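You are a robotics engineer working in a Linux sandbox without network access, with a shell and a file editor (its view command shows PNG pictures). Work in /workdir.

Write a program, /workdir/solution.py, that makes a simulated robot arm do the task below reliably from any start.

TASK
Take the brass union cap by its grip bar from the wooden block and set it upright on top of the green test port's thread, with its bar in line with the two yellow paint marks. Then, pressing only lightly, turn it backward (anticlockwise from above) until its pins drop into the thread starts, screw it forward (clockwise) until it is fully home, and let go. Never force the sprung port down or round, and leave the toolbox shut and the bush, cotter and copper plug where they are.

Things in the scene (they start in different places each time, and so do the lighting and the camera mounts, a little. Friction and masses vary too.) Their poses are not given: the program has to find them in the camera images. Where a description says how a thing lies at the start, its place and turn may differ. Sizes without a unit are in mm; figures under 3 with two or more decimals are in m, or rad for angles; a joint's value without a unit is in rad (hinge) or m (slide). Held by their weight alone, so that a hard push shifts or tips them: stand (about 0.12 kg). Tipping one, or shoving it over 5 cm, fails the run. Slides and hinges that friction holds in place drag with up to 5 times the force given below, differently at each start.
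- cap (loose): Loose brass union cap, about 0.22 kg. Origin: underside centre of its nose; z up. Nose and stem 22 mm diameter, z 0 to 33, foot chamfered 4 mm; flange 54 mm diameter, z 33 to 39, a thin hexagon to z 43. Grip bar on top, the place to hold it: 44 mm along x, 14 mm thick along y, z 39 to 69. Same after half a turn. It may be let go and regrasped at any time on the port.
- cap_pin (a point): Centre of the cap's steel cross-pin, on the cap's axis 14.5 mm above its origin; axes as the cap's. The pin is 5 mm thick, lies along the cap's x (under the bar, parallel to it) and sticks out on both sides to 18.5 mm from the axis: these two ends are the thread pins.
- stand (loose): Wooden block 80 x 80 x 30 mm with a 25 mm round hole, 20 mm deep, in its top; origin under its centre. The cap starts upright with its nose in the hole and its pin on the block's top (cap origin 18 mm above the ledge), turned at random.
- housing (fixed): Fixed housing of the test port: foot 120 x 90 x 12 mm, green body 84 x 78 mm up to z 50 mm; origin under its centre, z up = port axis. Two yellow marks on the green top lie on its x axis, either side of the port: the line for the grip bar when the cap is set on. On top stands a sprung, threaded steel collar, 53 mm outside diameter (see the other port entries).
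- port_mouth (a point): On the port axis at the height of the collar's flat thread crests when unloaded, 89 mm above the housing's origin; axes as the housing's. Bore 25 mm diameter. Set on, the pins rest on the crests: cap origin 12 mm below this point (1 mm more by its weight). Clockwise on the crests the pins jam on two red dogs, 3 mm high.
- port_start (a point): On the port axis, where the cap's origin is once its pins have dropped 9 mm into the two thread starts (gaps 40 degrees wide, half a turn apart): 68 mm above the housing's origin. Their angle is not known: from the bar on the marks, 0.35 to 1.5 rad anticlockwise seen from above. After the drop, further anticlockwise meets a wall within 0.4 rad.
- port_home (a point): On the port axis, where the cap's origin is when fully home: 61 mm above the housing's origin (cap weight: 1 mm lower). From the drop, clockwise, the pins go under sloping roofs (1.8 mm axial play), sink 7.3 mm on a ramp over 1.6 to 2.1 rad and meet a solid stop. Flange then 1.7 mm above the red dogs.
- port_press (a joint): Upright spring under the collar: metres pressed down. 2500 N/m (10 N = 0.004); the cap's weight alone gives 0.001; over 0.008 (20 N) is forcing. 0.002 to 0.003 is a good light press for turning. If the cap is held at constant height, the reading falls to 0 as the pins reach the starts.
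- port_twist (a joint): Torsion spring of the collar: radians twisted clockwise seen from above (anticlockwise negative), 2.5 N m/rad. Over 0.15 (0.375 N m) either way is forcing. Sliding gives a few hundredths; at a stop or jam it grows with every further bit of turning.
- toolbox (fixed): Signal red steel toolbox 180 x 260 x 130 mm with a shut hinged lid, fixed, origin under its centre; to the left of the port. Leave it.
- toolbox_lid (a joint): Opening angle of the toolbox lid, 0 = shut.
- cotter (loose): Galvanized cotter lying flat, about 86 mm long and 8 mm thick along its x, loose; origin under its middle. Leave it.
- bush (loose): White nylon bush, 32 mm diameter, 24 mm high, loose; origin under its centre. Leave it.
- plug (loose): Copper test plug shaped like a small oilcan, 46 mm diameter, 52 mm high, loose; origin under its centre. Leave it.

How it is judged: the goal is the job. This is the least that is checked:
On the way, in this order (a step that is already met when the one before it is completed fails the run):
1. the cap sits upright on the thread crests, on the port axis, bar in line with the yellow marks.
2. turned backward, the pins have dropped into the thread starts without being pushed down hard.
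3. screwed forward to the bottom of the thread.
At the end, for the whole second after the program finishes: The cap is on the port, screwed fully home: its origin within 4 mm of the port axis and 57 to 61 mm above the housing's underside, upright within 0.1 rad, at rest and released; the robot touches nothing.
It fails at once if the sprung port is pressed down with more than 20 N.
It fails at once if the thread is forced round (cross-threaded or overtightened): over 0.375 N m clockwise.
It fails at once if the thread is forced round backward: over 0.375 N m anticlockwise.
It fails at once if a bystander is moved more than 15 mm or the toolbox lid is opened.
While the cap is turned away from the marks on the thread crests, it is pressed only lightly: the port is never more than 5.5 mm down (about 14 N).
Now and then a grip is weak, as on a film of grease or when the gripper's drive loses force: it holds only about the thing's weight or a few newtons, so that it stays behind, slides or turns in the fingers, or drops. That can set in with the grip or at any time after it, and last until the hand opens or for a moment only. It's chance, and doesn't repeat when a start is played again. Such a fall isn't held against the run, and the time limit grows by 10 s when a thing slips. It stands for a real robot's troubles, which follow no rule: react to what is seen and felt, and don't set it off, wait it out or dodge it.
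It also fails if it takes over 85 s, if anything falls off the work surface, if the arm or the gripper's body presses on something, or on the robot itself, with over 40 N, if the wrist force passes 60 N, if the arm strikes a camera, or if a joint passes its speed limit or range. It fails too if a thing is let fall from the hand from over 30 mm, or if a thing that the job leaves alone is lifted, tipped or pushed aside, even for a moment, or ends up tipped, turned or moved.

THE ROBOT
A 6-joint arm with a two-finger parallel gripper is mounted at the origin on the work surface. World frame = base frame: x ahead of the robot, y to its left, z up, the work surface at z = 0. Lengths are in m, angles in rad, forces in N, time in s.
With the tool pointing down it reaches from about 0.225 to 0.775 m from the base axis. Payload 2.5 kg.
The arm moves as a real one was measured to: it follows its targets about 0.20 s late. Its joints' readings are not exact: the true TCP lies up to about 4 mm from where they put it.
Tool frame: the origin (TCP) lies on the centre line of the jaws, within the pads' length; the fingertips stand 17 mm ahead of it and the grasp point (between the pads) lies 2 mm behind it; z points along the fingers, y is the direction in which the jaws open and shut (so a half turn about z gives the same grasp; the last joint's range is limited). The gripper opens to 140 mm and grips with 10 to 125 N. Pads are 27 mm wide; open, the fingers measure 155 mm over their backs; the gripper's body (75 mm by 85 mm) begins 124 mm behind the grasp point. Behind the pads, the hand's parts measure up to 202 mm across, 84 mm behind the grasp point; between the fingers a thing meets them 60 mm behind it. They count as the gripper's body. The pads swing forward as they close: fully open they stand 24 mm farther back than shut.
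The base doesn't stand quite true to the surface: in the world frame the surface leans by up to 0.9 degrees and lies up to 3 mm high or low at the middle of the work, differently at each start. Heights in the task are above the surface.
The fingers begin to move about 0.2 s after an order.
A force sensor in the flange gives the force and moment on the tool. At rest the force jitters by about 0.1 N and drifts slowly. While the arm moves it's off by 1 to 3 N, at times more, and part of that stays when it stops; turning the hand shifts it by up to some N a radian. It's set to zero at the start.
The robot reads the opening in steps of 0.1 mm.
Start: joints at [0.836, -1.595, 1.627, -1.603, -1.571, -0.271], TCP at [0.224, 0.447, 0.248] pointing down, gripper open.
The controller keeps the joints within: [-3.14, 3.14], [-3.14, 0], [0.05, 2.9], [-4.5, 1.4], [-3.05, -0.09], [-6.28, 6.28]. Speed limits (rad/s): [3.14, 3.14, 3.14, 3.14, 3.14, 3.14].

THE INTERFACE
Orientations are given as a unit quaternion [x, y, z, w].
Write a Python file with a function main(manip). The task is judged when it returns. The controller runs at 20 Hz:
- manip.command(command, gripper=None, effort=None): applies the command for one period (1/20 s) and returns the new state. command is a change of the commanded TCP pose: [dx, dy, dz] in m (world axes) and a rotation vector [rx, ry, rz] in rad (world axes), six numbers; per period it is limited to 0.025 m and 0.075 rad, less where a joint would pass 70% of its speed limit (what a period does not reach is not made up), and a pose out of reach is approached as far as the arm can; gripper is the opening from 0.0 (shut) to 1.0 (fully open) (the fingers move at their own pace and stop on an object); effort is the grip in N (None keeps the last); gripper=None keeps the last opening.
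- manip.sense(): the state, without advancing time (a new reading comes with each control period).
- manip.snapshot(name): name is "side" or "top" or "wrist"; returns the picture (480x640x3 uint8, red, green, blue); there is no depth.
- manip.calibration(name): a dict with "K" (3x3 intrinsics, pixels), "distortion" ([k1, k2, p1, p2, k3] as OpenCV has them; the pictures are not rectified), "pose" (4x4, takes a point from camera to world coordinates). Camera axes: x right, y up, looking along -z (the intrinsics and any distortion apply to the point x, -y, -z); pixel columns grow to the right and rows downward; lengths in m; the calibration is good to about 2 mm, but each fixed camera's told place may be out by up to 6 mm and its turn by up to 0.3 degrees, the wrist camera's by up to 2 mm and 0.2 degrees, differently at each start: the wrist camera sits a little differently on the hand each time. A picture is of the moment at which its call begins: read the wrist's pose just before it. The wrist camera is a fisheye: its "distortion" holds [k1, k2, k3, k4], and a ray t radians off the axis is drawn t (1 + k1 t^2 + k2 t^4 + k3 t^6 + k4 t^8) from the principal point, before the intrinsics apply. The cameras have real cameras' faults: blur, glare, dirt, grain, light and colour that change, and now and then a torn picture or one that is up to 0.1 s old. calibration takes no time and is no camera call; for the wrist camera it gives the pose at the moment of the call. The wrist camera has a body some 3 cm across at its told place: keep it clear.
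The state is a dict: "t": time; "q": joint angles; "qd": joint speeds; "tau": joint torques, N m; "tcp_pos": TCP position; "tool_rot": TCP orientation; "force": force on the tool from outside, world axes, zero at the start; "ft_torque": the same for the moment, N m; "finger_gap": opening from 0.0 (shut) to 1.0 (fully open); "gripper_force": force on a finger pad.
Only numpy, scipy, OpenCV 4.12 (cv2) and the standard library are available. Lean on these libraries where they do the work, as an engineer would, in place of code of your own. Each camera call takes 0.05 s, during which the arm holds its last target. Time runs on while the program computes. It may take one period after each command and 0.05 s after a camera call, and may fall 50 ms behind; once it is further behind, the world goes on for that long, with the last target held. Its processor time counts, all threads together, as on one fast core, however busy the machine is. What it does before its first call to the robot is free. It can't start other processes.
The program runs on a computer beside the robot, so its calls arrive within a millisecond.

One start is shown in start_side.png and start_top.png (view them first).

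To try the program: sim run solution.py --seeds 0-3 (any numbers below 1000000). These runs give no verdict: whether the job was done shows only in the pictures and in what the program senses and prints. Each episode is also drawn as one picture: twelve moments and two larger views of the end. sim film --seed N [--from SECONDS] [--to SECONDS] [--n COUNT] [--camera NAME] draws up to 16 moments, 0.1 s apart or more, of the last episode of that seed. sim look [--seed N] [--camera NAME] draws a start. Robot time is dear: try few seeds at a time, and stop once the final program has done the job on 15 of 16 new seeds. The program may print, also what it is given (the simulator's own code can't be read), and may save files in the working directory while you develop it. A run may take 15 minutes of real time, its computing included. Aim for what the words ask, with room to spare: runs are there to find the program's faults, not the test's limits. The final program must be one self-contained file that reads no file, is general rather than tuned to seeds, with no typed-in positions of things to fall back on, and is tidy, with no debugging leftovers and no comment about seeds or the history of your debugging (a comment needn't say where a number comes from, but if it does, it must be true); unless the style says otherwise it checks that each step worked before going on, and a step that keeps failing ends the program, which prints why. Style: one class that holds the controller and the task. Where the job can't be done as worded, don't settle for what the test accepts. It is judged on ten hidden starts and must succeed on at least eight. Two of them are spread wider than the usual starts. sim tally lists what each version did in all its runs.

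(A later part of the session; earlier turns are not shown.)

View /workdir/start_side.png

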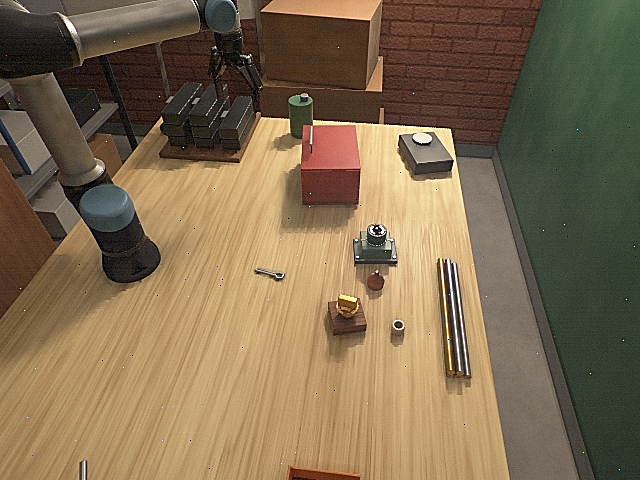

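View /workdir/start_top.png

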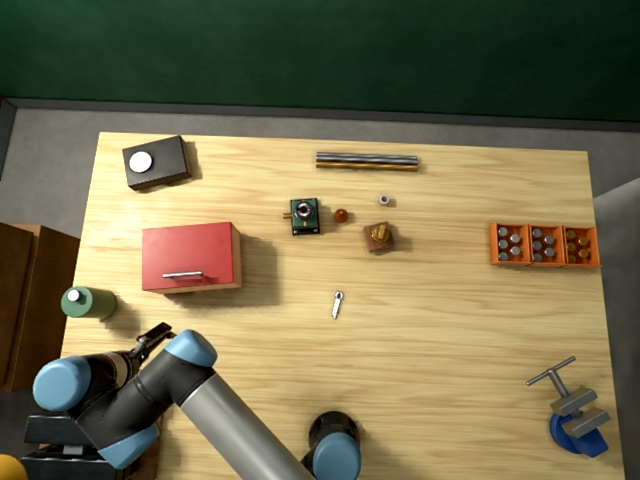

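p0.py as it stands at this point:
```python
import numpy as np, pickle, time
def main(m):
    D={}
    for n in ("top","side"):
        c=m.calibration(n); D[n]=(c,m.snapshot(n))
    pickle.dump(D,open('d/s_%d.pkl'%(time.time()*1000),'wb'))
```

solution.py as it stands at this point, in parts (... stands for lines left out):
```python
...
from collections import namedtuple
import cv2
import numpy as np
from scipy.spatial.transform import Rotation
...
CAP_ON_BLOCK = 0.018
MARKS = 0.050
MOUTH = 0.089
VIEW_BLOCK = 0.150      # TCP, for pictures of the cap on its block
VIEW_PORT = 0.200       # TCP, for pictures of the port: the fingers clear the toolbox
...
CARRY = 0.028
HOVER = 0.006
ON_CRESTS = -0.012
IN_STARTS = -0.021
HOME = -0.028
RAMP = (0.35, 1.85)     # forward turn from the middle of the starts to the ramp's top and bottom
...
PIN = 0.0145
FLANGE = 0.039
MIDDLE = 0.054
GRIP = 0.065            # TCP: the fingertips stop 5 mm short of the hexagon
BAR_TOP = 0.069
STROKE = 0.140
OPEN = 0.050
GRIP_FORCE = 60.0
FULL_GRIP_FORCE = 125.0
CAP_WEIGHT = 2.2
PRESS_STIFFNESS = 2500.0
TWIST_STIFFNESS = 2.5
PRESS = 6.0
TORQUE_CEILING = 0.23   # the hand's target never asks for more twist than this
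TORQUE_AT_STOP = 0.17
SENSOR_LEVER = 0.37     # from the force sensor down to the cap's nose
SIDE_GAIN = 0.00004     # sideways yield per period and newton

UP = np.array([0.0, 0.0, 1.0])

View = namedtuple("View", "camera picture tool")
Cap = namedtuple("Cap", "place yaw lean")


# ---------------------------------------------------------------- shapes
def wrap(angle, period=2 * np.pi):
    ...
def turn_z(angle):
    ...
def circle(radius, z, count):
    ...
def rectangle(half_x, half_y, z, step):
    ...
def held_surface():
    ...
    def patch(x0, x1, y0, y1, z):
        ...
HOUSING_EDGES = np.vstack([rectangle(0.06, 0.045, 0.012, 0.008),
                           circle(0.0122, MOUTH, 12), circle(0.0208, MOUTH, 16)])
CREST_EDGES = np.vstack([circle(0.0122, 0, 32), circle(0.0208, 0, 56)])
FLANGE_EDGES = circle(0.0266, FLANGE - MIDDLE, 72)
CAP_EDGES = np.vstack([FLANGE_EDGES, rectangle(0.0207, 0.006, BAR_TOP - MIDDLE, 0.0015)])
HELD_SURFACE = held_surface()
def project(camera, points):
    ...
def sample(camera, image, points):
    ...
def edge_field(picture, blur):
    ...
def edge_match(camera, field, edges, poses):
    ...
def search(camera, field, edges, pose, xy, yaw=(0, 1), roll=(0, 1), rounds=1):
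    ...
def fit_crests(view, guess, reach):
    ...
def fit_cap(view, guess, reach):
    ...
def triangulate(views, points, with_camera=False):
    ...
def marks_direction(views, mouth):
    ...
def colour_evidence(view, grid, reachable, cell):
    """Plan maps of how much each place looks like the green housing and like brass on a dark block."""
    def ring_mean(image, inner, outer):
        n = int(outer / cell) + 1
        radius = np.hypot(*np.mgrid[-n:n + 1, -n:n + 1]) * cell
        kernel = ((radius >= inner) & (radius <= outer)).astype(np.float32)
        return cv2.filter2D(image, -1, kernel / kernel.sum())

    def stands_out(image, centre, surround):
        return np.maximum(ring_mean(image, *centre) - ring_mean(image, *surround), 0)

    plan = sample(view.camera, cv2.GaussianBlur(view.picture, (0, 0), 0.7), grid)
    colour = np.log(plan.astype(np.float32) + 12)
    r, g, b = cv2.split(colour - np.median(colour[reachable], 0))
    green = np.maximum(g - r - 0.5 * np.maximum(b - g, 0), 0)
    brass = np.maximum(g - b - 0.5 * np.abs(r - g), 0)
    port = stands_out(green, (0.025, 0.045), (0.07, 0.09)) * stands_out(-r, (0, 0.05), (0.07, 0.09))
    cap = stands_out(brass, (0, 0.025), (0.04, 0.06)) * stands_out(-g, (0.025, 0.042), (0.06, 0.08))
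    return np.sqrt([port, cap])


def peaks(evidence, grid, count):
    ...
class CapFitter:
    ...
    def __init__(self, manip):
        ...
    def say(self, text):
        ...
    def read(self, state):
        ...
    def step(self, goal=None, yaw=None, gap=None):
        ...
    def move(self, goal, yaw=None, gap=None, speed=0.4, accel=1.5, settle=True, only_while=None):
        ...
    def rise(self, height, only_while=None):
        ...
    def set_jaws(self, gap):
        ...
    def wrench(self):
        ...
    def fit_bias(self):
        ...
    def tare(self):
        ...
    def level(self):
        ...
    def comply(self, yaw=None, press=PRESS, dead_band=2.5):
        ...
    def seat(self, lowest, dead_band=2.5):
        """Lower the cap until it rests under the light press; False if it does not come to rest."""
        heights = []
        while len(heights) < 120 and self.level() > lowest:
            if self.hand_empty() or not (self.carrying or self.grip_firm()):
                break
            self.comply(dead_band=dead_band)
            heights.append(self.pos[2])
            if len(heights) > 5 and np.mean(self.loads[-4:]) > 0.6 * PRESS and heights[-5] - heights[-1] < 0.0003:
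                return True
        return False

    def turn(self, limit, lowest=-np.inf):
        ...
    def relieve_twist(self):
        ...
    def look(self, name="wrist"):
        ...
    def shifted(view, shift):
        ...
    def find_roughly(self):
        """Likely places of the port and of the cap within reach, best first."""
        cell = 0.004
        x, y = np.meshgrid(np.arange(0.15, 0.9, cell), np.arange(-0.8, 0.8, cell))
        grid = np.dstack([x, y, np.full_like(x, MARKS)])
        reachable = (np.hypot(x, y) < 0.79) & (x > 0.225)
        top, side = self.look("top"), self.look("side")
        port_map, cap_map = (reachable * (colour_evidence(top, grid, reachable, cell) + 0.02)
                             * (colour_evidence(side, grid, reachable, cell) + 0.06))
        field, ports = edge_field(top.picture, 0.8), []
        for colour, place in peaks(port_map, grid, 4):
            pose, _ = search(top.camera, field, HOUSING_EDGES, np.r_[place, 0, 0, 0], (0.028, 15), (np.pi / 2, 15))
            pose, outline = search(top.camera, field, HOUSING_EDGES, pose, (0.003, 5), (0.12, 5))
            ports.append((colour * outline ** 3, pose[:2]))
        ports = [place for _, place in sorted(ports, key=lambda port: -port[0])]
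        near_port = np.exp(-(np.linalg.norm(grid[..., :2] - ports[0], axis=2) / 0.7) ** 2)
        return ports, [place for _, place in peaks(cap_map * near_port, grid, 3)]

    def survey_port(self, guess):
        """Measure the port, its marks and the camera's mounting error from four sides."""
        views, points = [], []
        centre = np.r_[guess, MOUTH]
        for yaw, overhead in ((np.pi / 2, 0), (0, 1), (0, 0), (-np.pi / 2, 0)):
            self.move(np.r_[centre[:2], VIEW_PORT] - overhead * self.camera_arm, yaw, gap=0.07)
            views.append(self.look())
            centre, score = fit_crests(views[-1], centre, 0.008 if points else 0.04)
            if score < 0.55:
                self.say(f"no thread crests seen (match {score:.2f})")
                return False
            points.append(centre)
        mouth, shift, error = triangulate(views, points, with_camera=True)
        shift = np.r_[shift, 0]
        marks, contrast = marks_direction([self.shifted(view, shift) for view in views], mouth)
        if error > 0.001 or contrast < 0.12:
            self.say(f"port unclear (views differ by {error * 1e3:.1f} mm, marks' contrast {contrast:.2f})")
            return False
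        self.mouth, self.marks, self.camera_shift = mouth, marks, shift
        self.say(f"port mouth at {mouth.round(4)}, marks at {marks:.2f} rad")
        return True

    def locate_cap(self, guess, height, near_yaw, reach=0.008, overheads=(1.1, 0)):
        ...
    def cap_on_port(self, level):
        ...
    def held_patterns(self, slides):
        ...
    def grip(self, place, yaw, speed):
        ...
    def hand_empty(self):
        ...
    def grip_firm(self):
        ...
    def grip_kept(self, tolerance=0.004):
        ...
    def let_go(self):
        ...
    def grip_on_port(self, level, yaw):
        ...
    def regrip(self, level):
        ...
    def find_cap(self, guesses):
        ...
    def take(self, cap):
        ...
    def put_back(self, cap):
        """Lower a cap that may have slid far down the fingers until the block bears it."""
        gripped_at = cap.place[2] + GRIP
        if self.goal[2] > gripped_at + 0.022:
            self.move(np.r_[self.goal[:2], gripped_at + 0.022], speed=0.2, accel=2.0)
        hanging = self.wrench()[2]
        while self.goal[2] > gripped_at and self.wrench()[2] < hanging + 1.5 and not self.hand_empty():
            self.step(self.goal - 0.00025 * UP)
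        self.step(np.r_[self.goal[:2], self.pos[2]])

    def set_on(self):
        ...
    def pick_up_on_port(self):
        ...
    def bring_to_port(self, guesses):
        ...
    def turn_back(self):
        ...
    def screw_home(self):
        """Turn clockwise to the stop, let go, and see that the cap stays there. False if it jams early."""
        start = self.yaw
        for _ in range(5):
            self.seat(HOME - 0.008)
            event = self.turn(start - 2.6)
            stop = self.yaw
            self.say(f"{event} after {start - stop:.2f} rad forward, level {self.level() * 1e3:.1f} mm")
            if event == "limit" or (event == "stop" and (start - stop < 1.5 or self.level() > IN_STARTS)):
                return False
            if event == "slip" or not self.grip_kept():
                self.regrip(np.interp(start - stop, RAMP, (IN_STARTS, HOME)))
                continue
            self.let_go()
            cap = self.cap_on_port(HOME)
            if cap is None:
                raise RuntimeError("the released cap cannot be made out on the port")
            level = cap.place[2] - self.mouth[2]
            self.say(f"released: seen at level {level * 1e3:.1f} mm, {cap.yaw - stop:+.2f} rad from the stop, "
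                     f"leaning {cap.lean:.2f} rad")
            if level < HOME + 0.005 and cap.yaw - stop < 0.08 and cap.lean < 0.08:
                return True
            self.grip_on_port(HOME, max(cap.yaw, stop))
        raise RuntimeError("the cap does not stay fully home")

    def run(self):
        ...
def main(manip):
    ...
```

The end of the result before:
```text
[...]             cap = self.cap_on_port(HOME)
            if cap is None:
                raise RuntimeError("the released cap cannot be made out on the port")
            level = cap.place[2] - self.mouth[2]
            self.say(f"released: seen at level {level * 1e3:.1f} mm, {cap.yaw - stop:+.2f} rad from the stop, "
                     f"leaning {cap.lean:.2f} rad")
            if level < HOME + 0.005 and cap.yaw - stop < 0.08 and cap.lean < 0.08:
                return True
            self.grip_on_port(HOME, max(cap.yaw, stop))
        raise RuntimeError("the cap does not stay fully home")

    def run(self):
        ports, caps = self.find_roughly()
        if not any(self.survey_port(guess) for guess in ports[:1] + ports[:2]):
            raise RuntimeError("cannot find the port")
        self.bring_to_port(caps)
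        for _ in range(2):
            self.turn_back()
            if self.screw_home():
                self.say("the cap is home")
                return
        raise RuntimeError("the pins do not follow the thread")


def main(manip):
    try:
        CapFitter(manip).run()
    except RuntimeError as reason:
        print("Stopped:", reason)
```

```bash
cd /workdir; python3 - <<'E'
s=open('solution.py').read()
def sub(a,b):
    global s
    assert a in s,a
    s=s.replace(a,b)
sub('''        if self.goal[2] > gripped_at + 0.022:
            self.move(np.r_[self.goal[:2], gripped_at + 0.022], speed=0.2, accel=2.0)
''','''        self.move(np.r_[self.goal[:2], min(self.goal[2], gripped_at + 0.022)], speed=0.2, accel=2.0)
''')
sub('''                return True
            self.grip_on_port(HOME,''','''                return True
            if self.state["t"] > TIME_LIMIT - 15:
                break
            self.grip_on_port(HOME,''')
sub('UP = np.array','TIME_LIMIT = 85.0\n\nUP = np.array')
sub('''            self.say(f"released: seen at level {level * 1e3:.1f} mm, {cap.yaw - stop:+.2f} rad from the stop, "
                     f"leaning {cap.lean:.2f} rad")
''','''            self.say(f"released: seen at level {level * 1e3:.1f} mm, {cap.yaw - stop:+.2f} rad from the stop, "
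                     + ("upright" if cap.lean < 0.08 else "leaning"))
''')
open('solution.py','w').write(s)
E
python3 - <<'E'
from solution import *
import pickle,glob
R=[]
for f in sorted(glob.glob('d/r_*'))[6:]:
    L,D,S=pickle.load(open(f,'rb'));m=S['mouth'];on=(np.hypot(*(L[:,1:3]-m[:2]).T)<.004)&(L[:,3]<m[2]+.066)
    if on.sum()<100 or L[on,3].min()>m[2]+.040: continue
    t,c,im,tool,pos,gap=D[-1];yaw=np.arctan2(tool[1,0],tool[0,0])
    q,s=search(c,edge_field(im,1.),CAP_EDGES,np.r_[m+(HOME-.001+MIDDLE)*UP,yaw,0],(.003,9),(.05,3),(.15,11),rounds=3)
    R.append([L[on,11].max(),np.abs(L[on,14]).max(),q[4],np.linalg.norm(q[:2]-m[:2])*1e3])
R=np.array(R);print(len(R),np.abs(R).max(0).round(3),np.sort(np.abs(R[:,2])).round(3))
E
sim run solution.py --seeds 100-107 | grep -v -e printed
```

```text
29 [6.419 0.216 0.024 1.292] [0.    0.    0.    0.    0.    0.001 0.001 0.002 0.006 0.006 0.006 0.006
 0.006 0.007 0.007 0.007 0.007 0.007 0.007 0.01  0.01  0.014 0.014 0.016
 0.016 0.016 0.021 0.024 0.024]
seed 100: ran (45.12 s, 1.52 s of it while the program computed)
  peaks (forces smoothed over 0.04 s; joint_speed as a share of its limit): {'wrist_N': 3.8, 'joint_speed': 0.44}
      8.9 s  port mouth at [0.5525 0.0943 0.0852], marks at -0.37 rad
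     15.4 s  cap at [ 0.5525 -0.3098  0.0141], bar at 0.18 rad
     25.6 s  set on the crests, level -12.8 mm
     31.6 s  pins dropped 8.8 mm, 1.48 rad back from the marks
     38.7 s  stop after 1.81 rad forward, level -28.4 mm
     43.5 s  released: seen at level -30.7 mm, +0.01 rad from the stop, upright
     43.5 s  the cap is home
seed 101: ran (43.08 s, 1.93 s of it while the program computed)
  peaks (forces smoothed over 0.04 s; joint_speed as a share of its limit): {'wrist_N': 4.25, 'joint_speed': 0.43}
      9.0 s  port mouth at [ 0.5032 -0.0006  0.0843], marks at 0.07 rad
     14.9 s  cap at [ 0.5496 -0.2498  0.0137], bar at -0.16 rad
     24.8 s  set on the crests, level -12.8 mm
     29.4 s  pins dropped 9.0 mm, 0.96 rad back from the marks
     36.5 s  stop after 1.83 rad forward, level -29.6 mm
     41.3 s  released: seen at level -30.6 mm, +0.01 rad from the stop, upright
     41.3 s  the cap is home
seed 102: ran (43.9 s, 1.6 s of it while the program computed)
  peaks (forces smoothed over 0.04 s; joint_speed as a share of its limit): {'wrist_N': 4.06, 'joint_speed': 0.44}
      8.6 s  port mouth at [0.4758 0.1063 0.083 ], marks at -0.16 rad
     15.1 s  cap at [ 0.6026 -0.1947  0.0074], bar at 0.32 rad
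     25.3 s  set on the crests, level -14.0 mm
     30.2 s  pins dropped 9.0 mm, 1.14 rad back from the marks
     37.3 s  stop after 1.82 rad forward, level -30.3 mm
     42.1 s  released: seen at level -27.9 mm, +0.01 rad from the stop, upright
     42.1 s  the cap is home
seed 103: ran (44.19 s, 1.59 s of it while the program computed)
  peaks (forces smoothed over 0.04 s; joint_speed as a share of its limit): {'wrist_N': 3.72, 'joint_speed': 0.43}
      1.7 s  no thread crests seen (match 0.24)
      2.0 s  no thread crests seen (match 0.23)
     10.4 s  port mouth at [0.5703 0.0754 0.0838], marks at 0.28 rad
     15.6 s  cap at [ 0.5452 -0.1064  0.0111], bar at -0.39 rad
     25.3 s  set on the crests, level -12.6 mm
     30.6 s  pins dropped 9.3 mm, 1.25 rad back from the marks
     37.8 s  stop after 1.81 rad forward, level -28.6 mm
     42.5 s  released: seen at level -28.6 mm, +0.02 rad from the stop, upright
     42.5 s  the cap is home
seed 104: ran (43.35 s, 1.65 s of it while the program computed)
  peaks (forces smoothed over 0.04 s; joint_speed as a share of its limit): {'wrist_N': 4.03, 'joint_speed': 0.42}
      8.9 s  port mouth at [0.5804 0.0675 0.0852], marks at -0.30 rad
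     14.8 s  cap at [ 0.4428 -0.2965  0.0124], bar at -0.46 rad
     24.8 s  set on the crests, level -12.1 mm
     29.7 s  pins dropped 9.1 mm, 0.99 rad back from the marks
     36.8 s  stop after 1.83 rad forward, level -28.4 mm
     41.7 s  released: seen at level -29.3 mm, +0.02 rad from the stop, upright
     41.7 s  the cap is home
seed 105: ran (44.52 s, 1.77 s of it while the program computed)
  peaks (forces smoothed over 0.04 s; joint_speed as a share of its limit): {'wrist_N': 3.93, 'joint_speed': 0.43}
      8.6 s  port mouth at [0.5902 0.223  0.0882], marks at 0.00 rad
     15.1 s  cap at [ 0.4749 -0.2219  0.0184], bar at -0.14 rad
     25.4 s  set on the crests, level -12.4 mm
     30.9 s  pins dropped 9.0 mm, 1.12 rad back from the marks
     37.9 s  stop after 1.83 rad forward, level -28.5 mm
     42.8 s  released: seen at level -28.2 mm, +0.03 rad from the stop, upright
     42.8 s  the cap is home
seed 106: ran (43.25 s, 1.8 s of it while the program computed)
  peaks (forces smoothed over 0.04 s; joint_speed as a share of its limit): {'wrist_N': 5.28, 'joint_speed': 0.43}
      9.0 s  port mouth at [0.651  0.0937 0.0875], marks at -0.03 rad
     14.7 s  cap at [ 0.5932 -0.3127  0.0112], bar at -0.78 rad
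     25.1 s  set on the crests, level -13.9 mm
     29.5 s  pins dropped 9.0 mm, 0.79 rad back from the marks
     36.7 s  stop after 1.85 rad forward, level -30.7 mm
     41.6 s  released: seen at level -28.0 mm, +0.03 rad from the stop, upright
     41.6 s  the cap is home
seed 107: ran (45.68 s, 1.77 s of it while the program computed)
  peaks (forces smoothed over 0.04 s; joint_speed as a share of its limit): {'wrist_N': 4.45, 'joint_speed': 0.46}
      8.9 s  port mouth at [0.4912 0.0293 0.0852], marks at 0.19 rad
     15.4 s  cap at [ 0.4019 -0.274   0.0144], bar at 0.30 rad
     25.3 s  set on the crests, level -13.6 mm
     31.8 s  pins dropped 8.9 mm, 1.57 rad back from the marks
     39.1 s  stop after 1.82 rad forward, level -29.0 mm
     44.0 s  released: seen at level -29.1 mm, +0.01 rad from the stop, upright
     44.0 s  the cap is home
seed 100 drawn, picture: /workdir/pics/film_76_100.png
seed 101 drawn, picture: /workdir/pics/film_76_101.png
seed 102 drawn, picture: /workdir/pics/film_76_102.png
seed 103 drawn, picture: /workdir/pics/film_76_103.png
seed 104 drawn, picture: /workdir/pics/film_76_104.png
seed 105 drawn, picture: /workdir/pics/film_76_105.png
seed 106 drawn, picture: /workdir/pics/film_76_106.png
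seed 107 drawn, picture: /workdir/pics/film_76_107.png
8 run
```

```bash
cd /workdir; sim film --seed 103 --from 0 --to 4 --n 4 --camera side; sim run p0.py --seeds 103 | tail -1; cat > t4.py <<'E'
from solution import *
import pickle,glob
np.set_printoptions(precision=3,suppress=True,linewidth=220)
cell=0.004
x, y = np.meshgrid(np.arange(0.15, 0.9, cell), np.arange(-0.8, 0.8, cell))
grid = np.dstack([x, y, 0 * x + MARKS]);reachable = (np.hypot(x, y) < 0.79) & (x > 0.225)
S=[]
for f in sorted(glob.glob('d/s_*')):
    D=pickle.load(open(f,'rb'));S.append([View(*D[n],None) for n in('top','side')])
cv2.imwrite('n.png',np.hstack([v.picture for v in S[-1]])[...,::-1])
for V in S:
    top,side=[colour_evidence(v,grid,reachable,cell) for v in V];F=edge_field(V[0].picture,0.8);F2=edge_field(V[1].picture,0.8);o=[]
    for c,p in peaks(((top+.02)*(side+.06)*reachable)[0],grid,3):
        q,s=search(V[0].camera,F,HOUSING_EDGES,np.r_[p,0,0,0],(.028,15),(1.57,15));q,s=search(V[0].camera,F,HOUSING_EDGES,q,(.003,5),(.12,5))
        q2,s2=search(V[1].camera,F2,HOUSING_EDGES,q,(.012,13),(.1,3))
        o.append(f'{c:.3f}/{s:.2f}/{s2:.2f}{q[:2]}')
    print(*o)
E
python3 t4.py; ls -t pics | head -1
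```

View /workdir/n.png

```text
picture: /workdir/pics/part_0_103.png
1 run
0.032/0.37/0.35[0.337 0.739] 0.020/0.90/0.85[0.632 0.163] 0.011/0.47/0.08[0.24  0.415]
0.126/1.39/0.89[0.552 0.142] 0.045/0.52/0.30[0.357 0.723] 0.022/0.60/-0.02[0.268 0.45 ]
0.090/1.31/1.26[0.657 0.118] 0.014/0.58/-0.00[0.208 0.451] 0.007/0.40/0.00[0.358 0.715]
0.035/1.26/0.64[ 0.656 -0.022] 0.007/0.56/0.02[0.234 0.427] 0.004/0.50/0.04[0.241 0.535]
0.211/1.23/0.99[ 0.649 -0.038] 0.017/0.48/-0.01[0.246 0.43 ] 0.011/0.32/0.19[ 0.553 -0.027]
0.044/1.33/0.69[0.566 0.211] 0.014/0.59/-0.01[0.221 0.455] 0.009/0.48/0.38[0.514 0.219]
0.073/1.24/0.80[0.532 0.151] 0.010/0.52/0.05[0.253 0.404] 0.006/0.34/0.37[0.563 0.172]
0.088/1.31/0.80[ 0.666 -0.036] 0.010/0.57/0.12[0.195 0.446] 0.003/0.35/0.31[ 0.666 -0.129]
0.103/1.26/0.71[0.586 0.072] 0.022/0.64/0.31[0.357 0.72 ] 0.016/0.60/0.02[0.249 0.435]
0.024/0.95/0.69[0.49  0.183] 0.008/0.46/0.14[0.195 0.431] 0.004/0.28/0.20[0.334 0.708]
0.178/1.39/1.02[0.477 0.062] 0.044/0.44/0.32[0.339 0.724] 0.015/0.51/0.05[0.208 0.428]
0.161/1.22/0.80[0.656 0.123] 0.032/0.31/0.32[0.354 0.724] 0.019/0.55/-0.03[0.222 0.431]
0.090/1.32/0.75[0.629 0.024] 0.019/0.40/0.53[0.358 0.739] 0.018/0.56/-0.00[0.24  0.418]
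0.157/1.30/1.01[0.67  0.084] 0.065/0.37/0.35[0.336 0.727] 0.018/0.51/-0.03[0.23  0.448]
0.183/1.24/1.06[ 0.526 -0.029] 0.027/0.46/0.41[0.355 0.739] 0.016/0.53/0.10[0.206 0.434]
0.099/1.40/0.76[ 0.593 -0.04 ] 0.012/0.54/0.07[0.25  0.418] 0.010/0.29/0.11[ 0.497 -0.033]
0.128/1.43/1.15[0.472 0.004] 0.009/0.54/0.11[0.2   0.438] 0.005/0.36/0.09[0.338 0.73 ]
0.094/1.34/0.82[0.446 0.032] 0.011/0.60/0.04[0.203 0.454] 0.007/0.51/0.23[0.356 0.718]
0.132/1.41/0.78[0.506 0.11 ] 0.050/0.63/0.38[0.353 0.704] 0.021/0.49/0.01[0.273 0.395]
0.079/1.36/0.83[0.626 0.216] 0.010/0.57/0.01[0.23  0.412] 0.006/0.50/0.25[0.362 0.72 ]
0.013/0.35/0.23[0.54  0.075] 0.004/0.59/0.06[0.206 0.436] 0.003/0.15/0.16[0.4   0.117]
part_0_103.png
```

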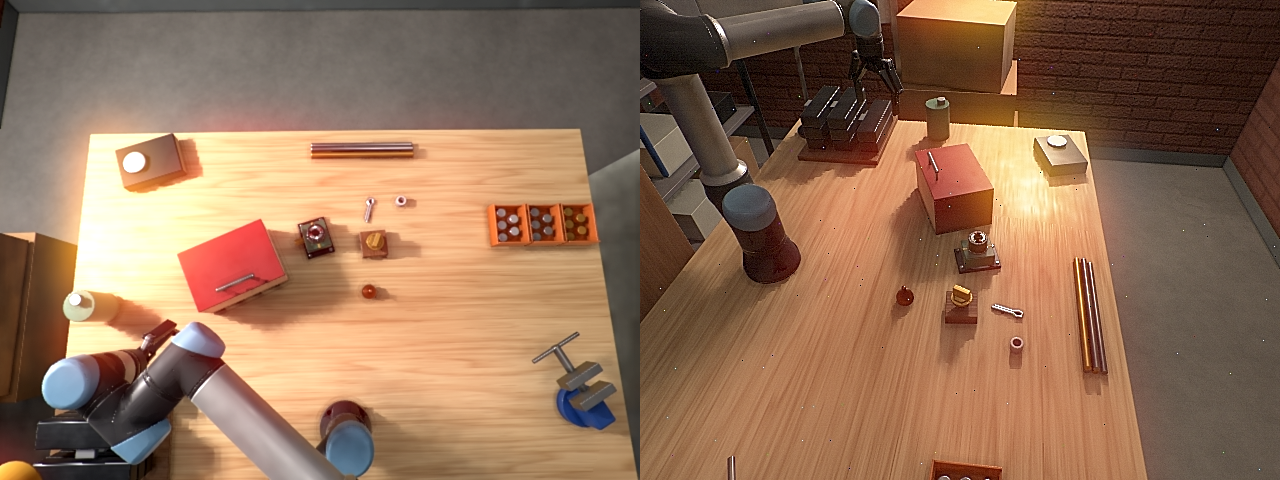

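```bash
cd /workdir; python3 - <<'E'
s=open('solution.py').read()
def sub(a,b):
    global s
    assert a in s,a
    s=s.replace(a,b)
sub('''    port = stands_out(green, (0.025, 0.045), (0.07, 0.09)) * stands_out(-r, (0, 0.05), (0.07, 0.09))
''','''    dark = stands_out(-r, (0, 0.05), (0.07, 0.09))
    port = dark * (stands_out(green, (0.025, 0.045), (0.07, 0.09)) + 0.1 * dark)   # warm light can hide the green
''')
sub('''        field, ports = edge_field(top.picture, 0.8), []
        for colour, place in peaks(port_map, grid, 4):
            pose, _ = search(top.camera, field, HOUSING_EDGES, np.r_[place, 0, 0, 0], (0.028, 15), (np.pi / 2, 15))
            pose, outline = search(top.camera, field, HOUSING_EDGES, pose, (0.003, 5), (0.12, 5))
            ports.append((colour * outline ** 3, pose[:2]))
''','''        top_field, side_field, ports = edge_field(top.picture, 0.8), edge_field(side.picture, 0.8), []
        for colour, place in peaks(port_map, grid, 5):
            pose, _ = search(top.camera, top_field, HOUSING_EDGES, np.r_[place, 0, 0, 0], (0.04, 21), (np.pi / 2, 15))
            pose, from_top = search(top.camera, top_field, HOUSING_EDGES, pose, (0.003, 5), (0.12, 5))
            _, from_side = search(side.camera, side_field, HOUSING_EDGES, pose, (0.012, 13), (0.1, 3))
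            ports.append((colour * (from_top + from_side) ** 3, pose[:2]))
''')
sub('''        ports = [place for _, place in sorted(''','''        ports = [place for _, place in sorted(''')
open('solution.py','w').write(s)
E
cat > t5.py <<'E'
import solution as so,pickle,glob,time,numpy as np,builtins
np.set_printoptions(precision=3,suppress=True,linewidth=220)
S=[]
for f in sorted(glob.glob('d/s_*')):
    D=pickle.load(open(f,'rb'));S.append({n:so.View(*D[n],None) for n in('top','side')})
for f in sorted(glob.glob('d/a_*'))[1:2]:
    D=pickle.load(open(f,'rb'))[0];S.append({d[0]:so.View(d[1],d[2],None) for d in D[:2]})
rec=[]
so.sorted=lambda l,key:(rec.append(sorted(l,key=key)),rec[-1])[1]
pk=so.peaks;pr=[]
so.peaks=lambda *a:(pr.append(pk(*a)),pr[-1])[1]
for V in S:
    c=object.__new__(so.CapFitter);c.look=lambda n:V[n];t=time.time();p,k=c.find_roughly();r=rec[-1]
    print(p[0],'ratio %.3f'%(r[1][0]/r[0][0]),'peak off %.3f'%min(np.linalg.norm(q-p[0]) for _,q in pr[-2]),k[0],'ratio %.2f'%(pr[-1][1][0]/pr[-1][0][0]),round(time.time()-t,2))
E
python3 t5.py
```

```text
[0.632 0.163] ratio 0.131 peak off 0.019 [ 0.514 -0.36 ] ratio 0.12 0.6
[0.552 0.142] ratio 0.031 peak off 0.014 [ 0.582 -0.22 ] ratio 0.23 0.52
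[0.657 0.118] ratio 0.008 peak off 0.012 [ 0.534 -0.236] ratio 0.05 0.5
[ 0.656 -0.022] ratio 0.061 peak off 0.006 [ 0.558 -0.28 ] ratio 0.28 0.58
[ 0.649 -0.038] ratio 0.003 peak off 0.003 [ 0.51  -0.292] ratio 0.21 0.54
[0.566 0.211] ratio 0.049 peak off 0.011 [ 0.47  -0.276] ratio 0.25 0.54
[0.53  0.151] ratio 0.146 peak off 0.027 [ 0.59  -0.316] ratio 0.23 0.53
[ 0.666 -0.036] ratio 0.014 peak off 0.017 [ 0.398 -0.248] ratio 0.07 0.53
[0.586 0.072] ratio 0.067 peak off 0.008 [ 0.542 -0.092] ratio 0.20 0.55
[0.49  0.183] ratio 0.063 peak off 0.018 [ 0.458 -0.272] ratio 0.07 0.53
[0.477 0.062] ratio 0.022 peak off 0.010 [ 0.474 -0.156] ratio 0.09 0.56
[0.656 0.123] ratio 0.021 peak off 0.014 [ 0.678 -0.136] ratio 0.09 0.5
[0.629 0.024] ratio 0.037 peak off 0.014 [ 0.594 -0.152] ratio 0.10 0.5
[0.67  0.084] ratio 0.054 peak off 0.012 [ 0.474 -0.184] ratio 0.10 0.52
[ 0.526 -0.029] ratio 0.010 peak off 0.006 [ 0.574 -0.176] ratio 0.15 0.51
[ 0.593 -0.04 ] ratio 0.010 peak off 0.010 [ 0.574 -0.264] ratio 0.13 0.51
[0.472 0.004] ratio 0.003 peak off 0.004 [ 0.438 -0.188] ratio 0.07 0.54
[0.446 0.032] ratio 0.034 peak off 0.008 [ 0.586 -0.196] ratio 0.12 0.5
[0.506 0.11 ] ratio 0.051 peak off 0.010 [ 0.606 -0.284] ratio 0.17 0.49
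[0.626 0.216] ratio 0.024 peak off 0.029 [ 0.614 -0.252] ratio 0.08 0.53
[0.57  0.087] ratio 0.068 peak off 0.017 [ 0.542 -0.096] ratio 0.23 0.53
[0.542 0.128] ratio 0.023 peak off 0.020 [ 0.482 -0.176] ratio 0.18 0.54
```

```bash
cd /workdir; sim run solution.py --seeds 200-207 | grep -v -e printed -e "mouth at" -e "cap at"; sim run solution.py --seeds 208-215 | grep -v -e printed -e "mouth at" -e "cap at"
```

```text
seed 200: ran (43.81 s, 2.01 s of it while the program computed)
  peaks (forces smoothed over 0.04 s; joint_speed as a share of its limit): {'wrist_N': 4.1, 'joint_speed': 0.44}
     25.4 s  set on the crests, level -14.0 mm
     30.1 s  pins dropped 9.0 mm, 0.98 rad back from the marks
     37.3 s  stop after 1.85 rad forward, level -29.7 mm
     42.1 s  released: seen at level -28.9 mm, +0.02 rad from the stop, upright
     42.1 s  the cap is home
seed 201: ran (44.43 s, 2.02 s of it while the program computed)
  peaks (forces smoothed over 0.04 s; joint_speed as a share of its limit): {'wrist_N': 4.36, 'joint_speed': 0.42}
     25.6 s  set on the crests, level -13.0 mm
     30.7 s  pins dropped 8.9 mm, 1.15 rad back from the marks
     38.0 s  stop after 1.84 rad forward, level -29.6 mm
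     42.8 s  released: seen at level -29.4 mm, +0.02 rad from the stop, upright
     42.8 s  the cap is home
seed 202: ran (45.68 s, 1.82 s of it while the program computed)
  peaks (forces smoothed over 0.04 s; joint_speed as a share of its limit): {'wrist_N': 3.82, 'joint_speed': 0.45}
     26.0 s  set on the crests, level -12.7 mm
     32.0 s  pins dropped 9.3 mm, 1.42 rad back from the marks
     39.2 s  stop after 1.82 rad forward, level -28.0 mm
     44.0 s  released: seen at level -29.6 mm, +0.02 rad from the stop, upright
     44.0 s  the cap is home
seed 203: ran (43.79 s, 2.09 s of it while the program computed)
  peaks (forces smoothed over 0.04 s; joint_speed as a share of its limit): {'wrist_N': 3.96, 'joint_speed': 0.43}
     25.2 s  set on the crests, level -13.4 mm
     30.1 s  pins dropped 8.9 mm, 1.04 rad back from the marks
     37.3 s  stop after 1.84 rad forward, level -28.9 mm
     42.2 s  released: seen at level -28.9 mm, +0.02 rad from the stop, upright
     42.2 s  the cap is home
seed 204: ran (42.4 s, 1.95 s of it while the program computed)
  peaks (forces smoothed over 0.04 s; joint_speed as a share of its limit): {'wrist_N': 4.71, 'joint_speed': 0.43}
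     24.3 s  set on the crests, level -13.7 mm
     28.6 s  pins dropped 9.1 mm, 0.84 rad back from the marks
     35.9 s  stop after 1.81 rad forward, level -29.3 mm
     40.8 s  released: seen at level -31.2 mm, +0.00 rad from the stop, upright
     40.8 s  the cap is home
seed 205: ran (43.45 s, 2.0 s of it while the program computed)
  peaks (forces smoothed over 0.04 s; joint_speed as a share of its limit): {'wrist_N': 3.98, 'joint_speed': 0.53}
     26.2 s  set on the crests, level -13.9 mm
     29.8 s  pins dropped 9.1 mm, 0.69 rad back from the marks
     37.0 s  stop after 1.84 rad forward, level -29.6 mm
     41.8 s  released: seen at level -29.5 mm, +0.01 rad from the stop, upright
     41.8 s  the cap is home
seed 206: ran (45.01 s, 1.96 s of it while the program computed)
  peaks (forces smoothed over 0.04 s; joint_speed as a share of its limit): {'wrist_N': 4.14, 'joint_speed': 0.43}
     25.4 s  set on the crests, level -11.9 mm
     31.3 s  pins dropped 9.0 mm, 1.43 rad back from the marks
     38.5 s  stop after 1.82 rad forward, level -28.1 mm
     43.4 s  released: seen at level -28.8 mm, +0.02 rad from the stop, upright
     43.4 s  the cap is home
seed 207: ran (43.01 s, 1.86 s of it while the program computed)
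  peaks (forces smoothed over 0.04 s; joint_speed as a share of its limit): {'wrist_N': 3.79, 'joint_speed': 0.43}
     25.0 s  set on the crests, level -12.3 mm
     29.2 s  pins dropped 9.1 mm, 0.89 rad back from the marks
     36.5 s  stop after 1.83 rad forward, level -26.6 mm
     41.3 s  released: seen at level -25.6 mm, +0.01 rad from the stop, upright
     41.3 s  the cap is home
seed 200 drawn, picture: /workdir/pics/film_85_200.png
seed 201 drawn, picture: /workdir/pics/film_85_201.png
seed 202 drawn, picture: /workdir/pics/film_85_202.png
seed 203 drawn, picture: /workdir/pics/film_85_203.png
seed 204 drawn, picture: /workdir/pics/film_85_204.png
seed 205 drawn, picture: /workdir/pics/film_85_205.png
seed 206 drawn, picture: /workdir/pics/film_85_206.png
seed 207 drawn, picture: /workdir/pics/film_85_207.png
8 run
seed 208: ran (46.25 s, 1.7 s of it while the program computed)
  peaks (forces smoothed over 0.04 s; joint_speed as a share of its limit): {'wrist_N': 3.9, 'joint_speed': 0.45}
     26.1 s  set on the crests, level -12.9 mm
     32.5 s  pins dropped 9.0 mm, 1.52 rad back from the marks
     39.8 s  stop after 1.82 rad forward, level -28.6 mm
     44.6 s  released: seen at level -29.6 mm, +0.02 rad from the stop, upright
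     44.6 s  the cap is home
seed 209: ran (49.73 s, 2.03 s of it while the program computed)
  peaks (forces smoothed over 0.04 s; joint_speed as a share of its limit): {'wrist_N': 3.85, 'joint_speed': 0.43}
     24.5 s  slip: cap moved -3.5 mm, jaws 7.4 mm, grip 121 N
     24.5 s  set on the crests, level -10.0 mm
     24.5 s  taking a fresh grip
     27.3 s  slip: the grip has gone weak
     27.9 s  taking a fresh grip
     36.1 s  pins dropped 9.0 mm, 1.27 rad back from the marks
     43.2 s  stop after 1.81 rad forward, level -27.5 mm
     48.1 s  released: seen at level -28.8 mm, +0.02 rad from the stop, upright
     48.1 s  the cap is home
seed 210: ran (42.19 s, 2.09 s of it while the program computed)
  peaks (forces smoothed over 0.04 s; joint_speed as a share of its limit): {'wrist_N': 4.71, 'joint_speed': 0.44}
     23.7 s  set on the crests, level -13.3 mm
     28.3 s  pins dropped 8.8 mm, 1.04 rad back from the marks
     35.5 s  stop after 1.82 rad forward, level -29.1 mm
     40.5 s  released: seen at level -27.6 mm, +0.03 rad from the stop, upright
     40.5 s  the cap is home
seed 211: ran (43.78 s, 1.77 s of it while the program computed)
  peaks (forces smoothed over 0.04 s; joint_speed as a share of its limit): {'wrist_N': 4.05, 'joint_speed': 0.44}
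     24.5 s  set on the crests, level -12.7 mm
     30.1 s  pins dropped 8.8 mm, 1.15 rad back from the marks
     37.3 s  stop after 1.82 rad forward, level -30.9 mm
     42.1 s  released: seen at level -28.2 mm, +0.02 rad from the stop, upright
     42.1 s  the cap is home
seed 212: ran (45.32 s, 1.77 s of it while the program computed)
  peaks (forces smoothed over 0.04 s; joint_speed as a share of its limit): {'wrist_N': 4.68, 'joint_speed': 0.46}
     26.7 s  set on the crests, level -13.2 mm
     32.0 s  pins dropped 9.0 mm, 1.22 rad back from the marks
     38.9 s  stop after 1.82 rad forward, level -27.8 mm
     43.7 s  released: seen at level -29.6 mm, +0.04 rad from the stop, upright
     43.7 s  the cap is home
seed 213: ran (44.03 s, 1.93 s of it while the program computed)
  peaks (forces smoothed over 0.04 s; joint_speed as a share of its limit): {'wrist_N': 4.1, 'joint_speed': 0.53}
     26.6 s  set on the crests, level -12.9 mm
     30.2 s  pins dropped 9.0 mm, 0.67 rad back from the marks
     37.4 s  stop after 1.83 rad forward, level -29.2 mm
     42.3 s  released: seen at level -28.1 mm, +0.04 rad from the stop, upright
     42.3 s  the cap is home
seed 214: ran (41.75 s, 1.8 s of it while the program computed)
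  peaks (forces smoothed over 0.04 s; joint_speed as a share of its limit): {'wrist_N': 4.7, 'joint_speed': 0.44}
     24.5 s  set on the crests, level -12.1 mm
     28.0 s  pins dropped 8.9 mm, 0.62 rad back from the marks
     35.3 s  stop after 1.83 rad forward, level -28.3 mm
     40.1 s  released: seen at level -27.1 mm, -0.01 rad from the stop, upright
     40.1 s  the cap is home
seed 215: ran (45.08 s, 2.02 s of it while the program computed)
  peaks (forces smoothed over 0.04 s; joint_speed as a share of its limit): {'wrist_N': 3.56, 'joint_speed': 0.45}
     26.2 s  set on the crests, level -13.6 mm
     31.4 s  pins dropped 8.9 mm, 1.18 rad back from the marks
     38.5 s  stop after 1.83 rad forward, level -29.3 mm
     43.3 s  released: seen at level -29.0 mm, +0.02 rad from the stop, upright
     43.3 s  the cap is home
seed 208 drawn, picture: /workdir/pics/film_93_208.png
seed 209 drawn, picture: /workdir/pics/film_93_209.png
seed 210 drawn, picture: /workdir/pics/film_93_210.png
seed 211 drawn, picture: /workdir/pics/film_93_211.png
seed 212 drawn, picture: /workdir/pics/film_93_212.png
seed 213 drawn, picture: /workdir/pics/film_93_213.png
seed 214 drawn, picture: /workdir/pics/film_93_214.png
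seed 215 drawn, picture: /workdir/pics/film_93_215.png
8 run
```

View /workdir/pics/film_93_209.png

```bash
cd /workdir; python3 -c "
import cv2,glob,numpy as np
I=[cv2.resize(cv2.imread(f)[675:],(480,180),interpolation=cv2.INTER_AREA) for f in sorted(glob.glob('pics/film_85_2*')+glob.glob('pics/film_93_2*'))]
cv2.imwrite('m.png',cv2.resize(np.vstack([np.hstack(I[i:i+4]) for i in range(0,16,4)]),None,fx=1,fy=1))"; sim tally | tail -8; python3 -m pyflakes solution.py 2>&1 | head; awk 'length>120' solution.py; sed -n 1,52p solution.py; mkdir -p dev; mv p?.py t?.py f?.py o?.txt v*.py co.py fit*.py pl.py mk.py dev.py harness.txt fault.txt dev/
```

View /workdir/m.png

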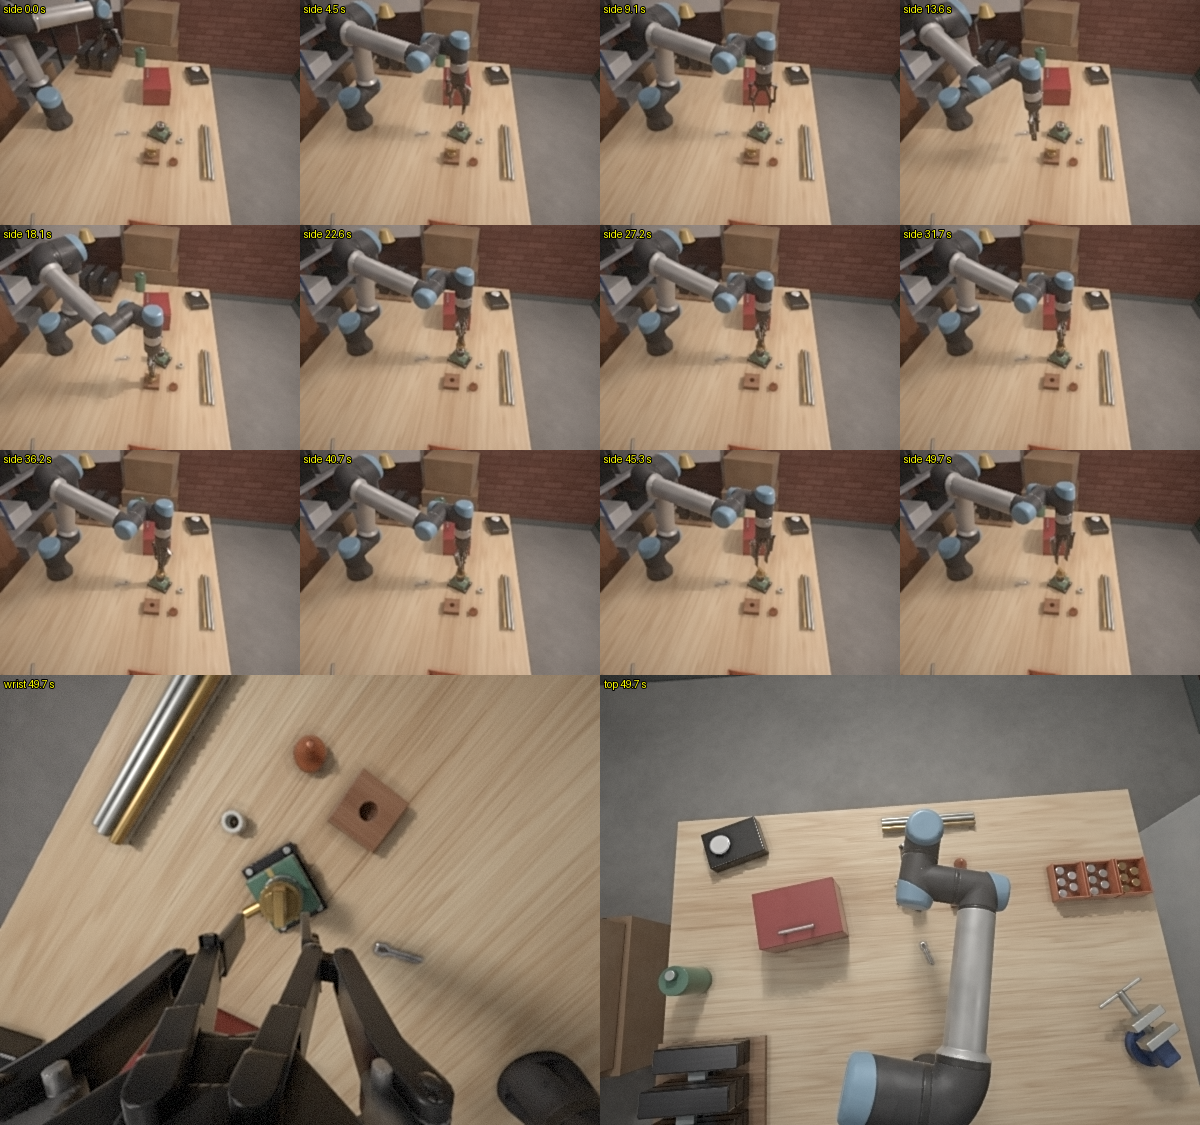

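```text
version 19, f1.py: 1 runs, on seeds 12; peak wrist force 31 N, highest fall 28 mm, largest shift of a thing to be left alone 8 mm
version 20, f2.py: 1 runs, on seeds 13; peak wrist force 4 N, highest fall 0 mm, largest shift of a thing to be left alone 0 mm
version 21, f4.py: 1 runs, on seeds 15; peak wrist force 7 N, highest fall 21 mm, largest shift of a thing to be left alone 0 mm
version 22, f3.py: 1 runs, on seeds 14; peak wrist force 5 N, highest fall 0 mm, largest shift of a thing to be left alone 0 mm
version 23, f1.py: 1 runs, on seeds 12; peak wrist force 4 N, highest fall 0 mm, largest shift of a thing to be left alone 0 mm
version 24, f2.py: 1 runs, on seeds 13; peak wrist force 4 N, highest fall 3 mm, largest shift of a thing to be left alone 0 mm
version 25, solution.py: 8 runs, on seeds 100-107; peak wrist force 5 N, highest fall 0 mm, largest shift of a thing to be left alone 0 mm
version 26, solution.py as it stands: 16 runs, on seeds 200-215; peak wrist force 5 N, highest fall 0 mm, largest shift of a thing to be left alone 0 mm
"""Take the brass union cap from its block and screw it home on the sprung test port.

The fixed cameras find the port and the cap roughly, the wrist camera measures them, and all
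work on the port is done by feel, with a light press and a limited twist.
Units are m, rad, N and N m. The tool points straight down throughout.
"""
from collections import namedtuple

import cv2
import numpy as np
from scipy.spatial.transform import Rotation

# Heights above the work surface.
CAP_ON_BLOCK = 0.018
MARKS = 0.050
MOUTH = 0.089
VIEW_BLOCK = 0.150      # TCP, for pictures of the cap on its block
VIEW_PORT = 0.200       # TCP, for pictures of the port: the fingers clear the toolbox

# Levels: the height of the cap's origin over the unloaded port mouth.
CARRY = 0.028
HOVER = 0.006
ON_CRESTS = -0.012
IN_STARTS = -0.021
HOME = -0.028
RAMP = (0.35, 1.85)     # forward turn from the middle of the starts to the ramp's top and bottom

# Heights above the cap's origin.
PIN = 0.0145
FLANGE = 0.039
MIDDLE = 0.054
GRIP = 0.065            # TCP: the fingertips stop 5 mm short of the hexagon
BAR_TOP = 0.069

STROKE = 0.140
OPEN = 0.050
GRIP_FORCE = 60.0
FULL_GRIP_FORCE = 125.0
CAP_WEIGHT = 2.2

PRESS_STIFFNESS = 2500.0
TWIST_STIFFNESS = 2.5
PRESS = 6.0
TORQUE_CEILING = 0.23   # the hand's target never asks for more twist than this
TORQUE_AT_STOP = 0.17
SENSOR_LEVER = 0.37     # from the force sensor down to the cap's nose
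SIDE_GAIN = 0.00004     # sideways yield per period and newton

TIME_LIMIT = 85.0

UP = np.array([0.0, 0.0, 1.0])

mv: cannot stat 'pl.py': No such file or directory
```

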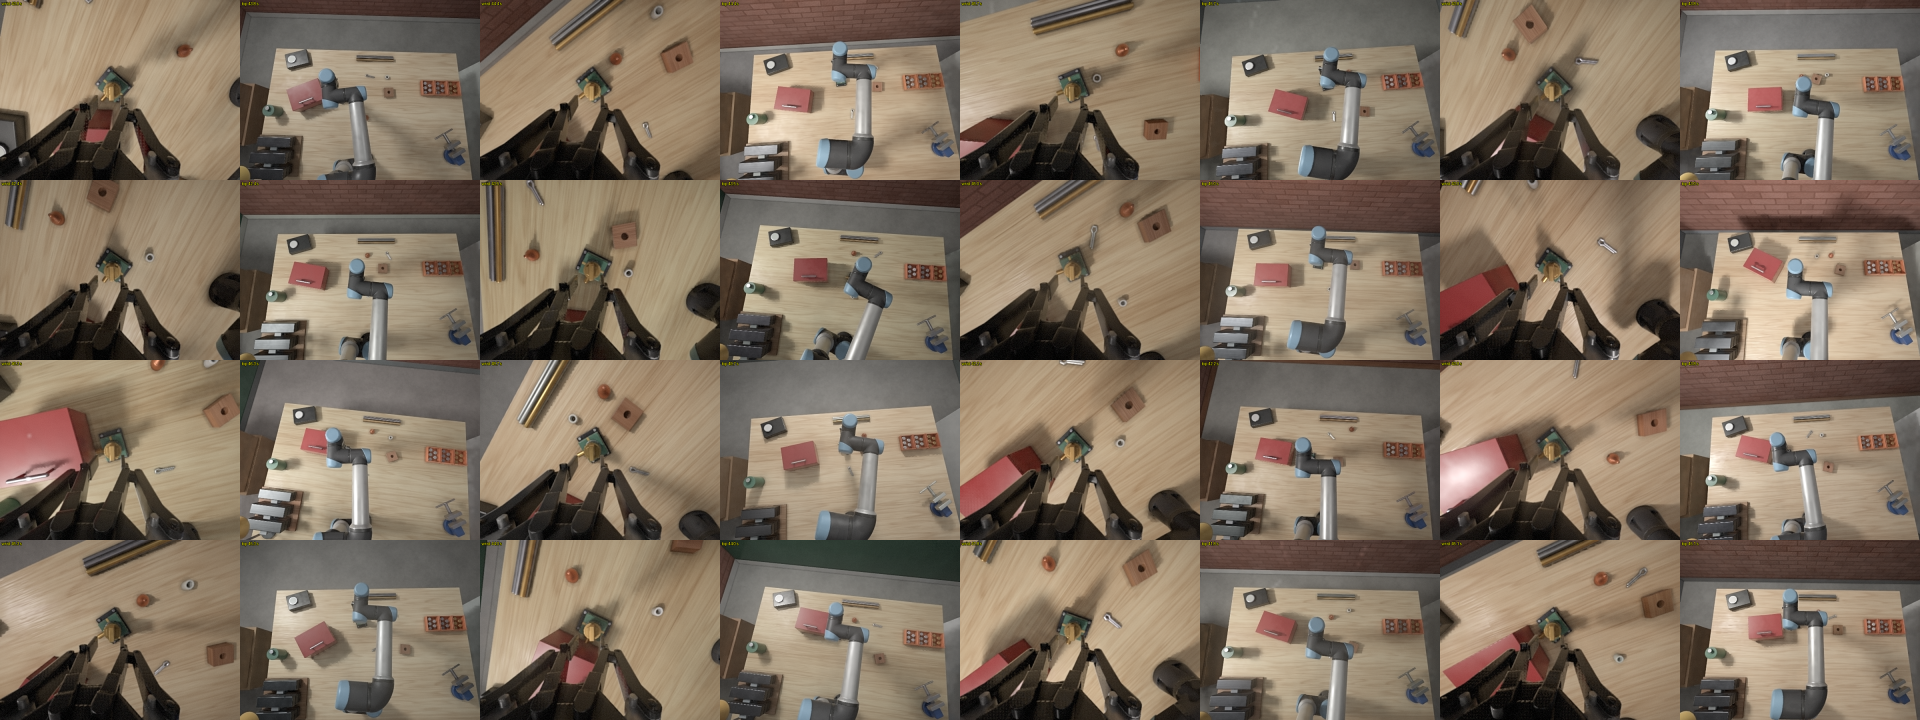

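```bash
cd /workdir; sim tally; python3 -c "import solution"; ls
```

```text
versions 1-14: 51 runs
version 15, f3.py: 1 runs, on seeds 6; peak wrist force 6 N, highest fall 12 mm, largest shift of a thing to be left alone 0 mm
version 16, f4.py: 2 runs, on seeds 7-8; peak wrist force 4 N, highest fall 0 mm, largest shift of a thing to be left alone 0 mm
version 17, f3.py: 1 runs, on seeds 9; peak wrist force 4 N, highest fall 0 mm, largest shift of a thing to be left alone 0 mm
version 18, dev.py: 8 runs, on seeds 12-19; peak wrist force 5 N, highest fall 0 mm, largest shift of a thing to be left alone 0 mm
version 19, f1.py: 1 runs, on seeds 12; peak wrist force 31 N, highest fall 28 mm, largest shift of a thing to be left alone 8 mm
version 20, f2.py: 1 runs, on seeds 13; peak wrist force 4 N, highest fall 0 mm, largest shift of a thing to be left alone 0 mm
version 21, f4.py: 1 runs, on seeds 15; peak wrist force 7 N, highest fall 21 mm, largest shift of a thing to be left alone 0 mm
version 22, f3.py: 1 runs, on seeds 14; peak wrist force 5 N, highest fall 0 mm, largest shift of a thing to be left alone 0 mm
version 23, f1.py: 1 runs, on seeds 12; peak wrist force 4 N, highest fall 0 mm, largest shift of a thing to be left alone 0 mm
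version 24, f2.py: 1 runs, on seeds 13; peak wrist force 4 N, highest fall 3 mm, largest shift of a thing to be left alone 0 mm
version 25, solution.py: 8 runs, on seeds 100-107; peak wrist force 5 N, highest fall 0 mm, largest shift of a thing to be left alone 0 mm
version 26, solution.py as it stands: 16 runs, on seeds 200-215; peak wrist force 5 N, highest fall 0 mm, largest shift of a thing to be left alone 0 mm
d
dev
m.png
n.png
pics
solution.py
start_side.png
start_top.png
```

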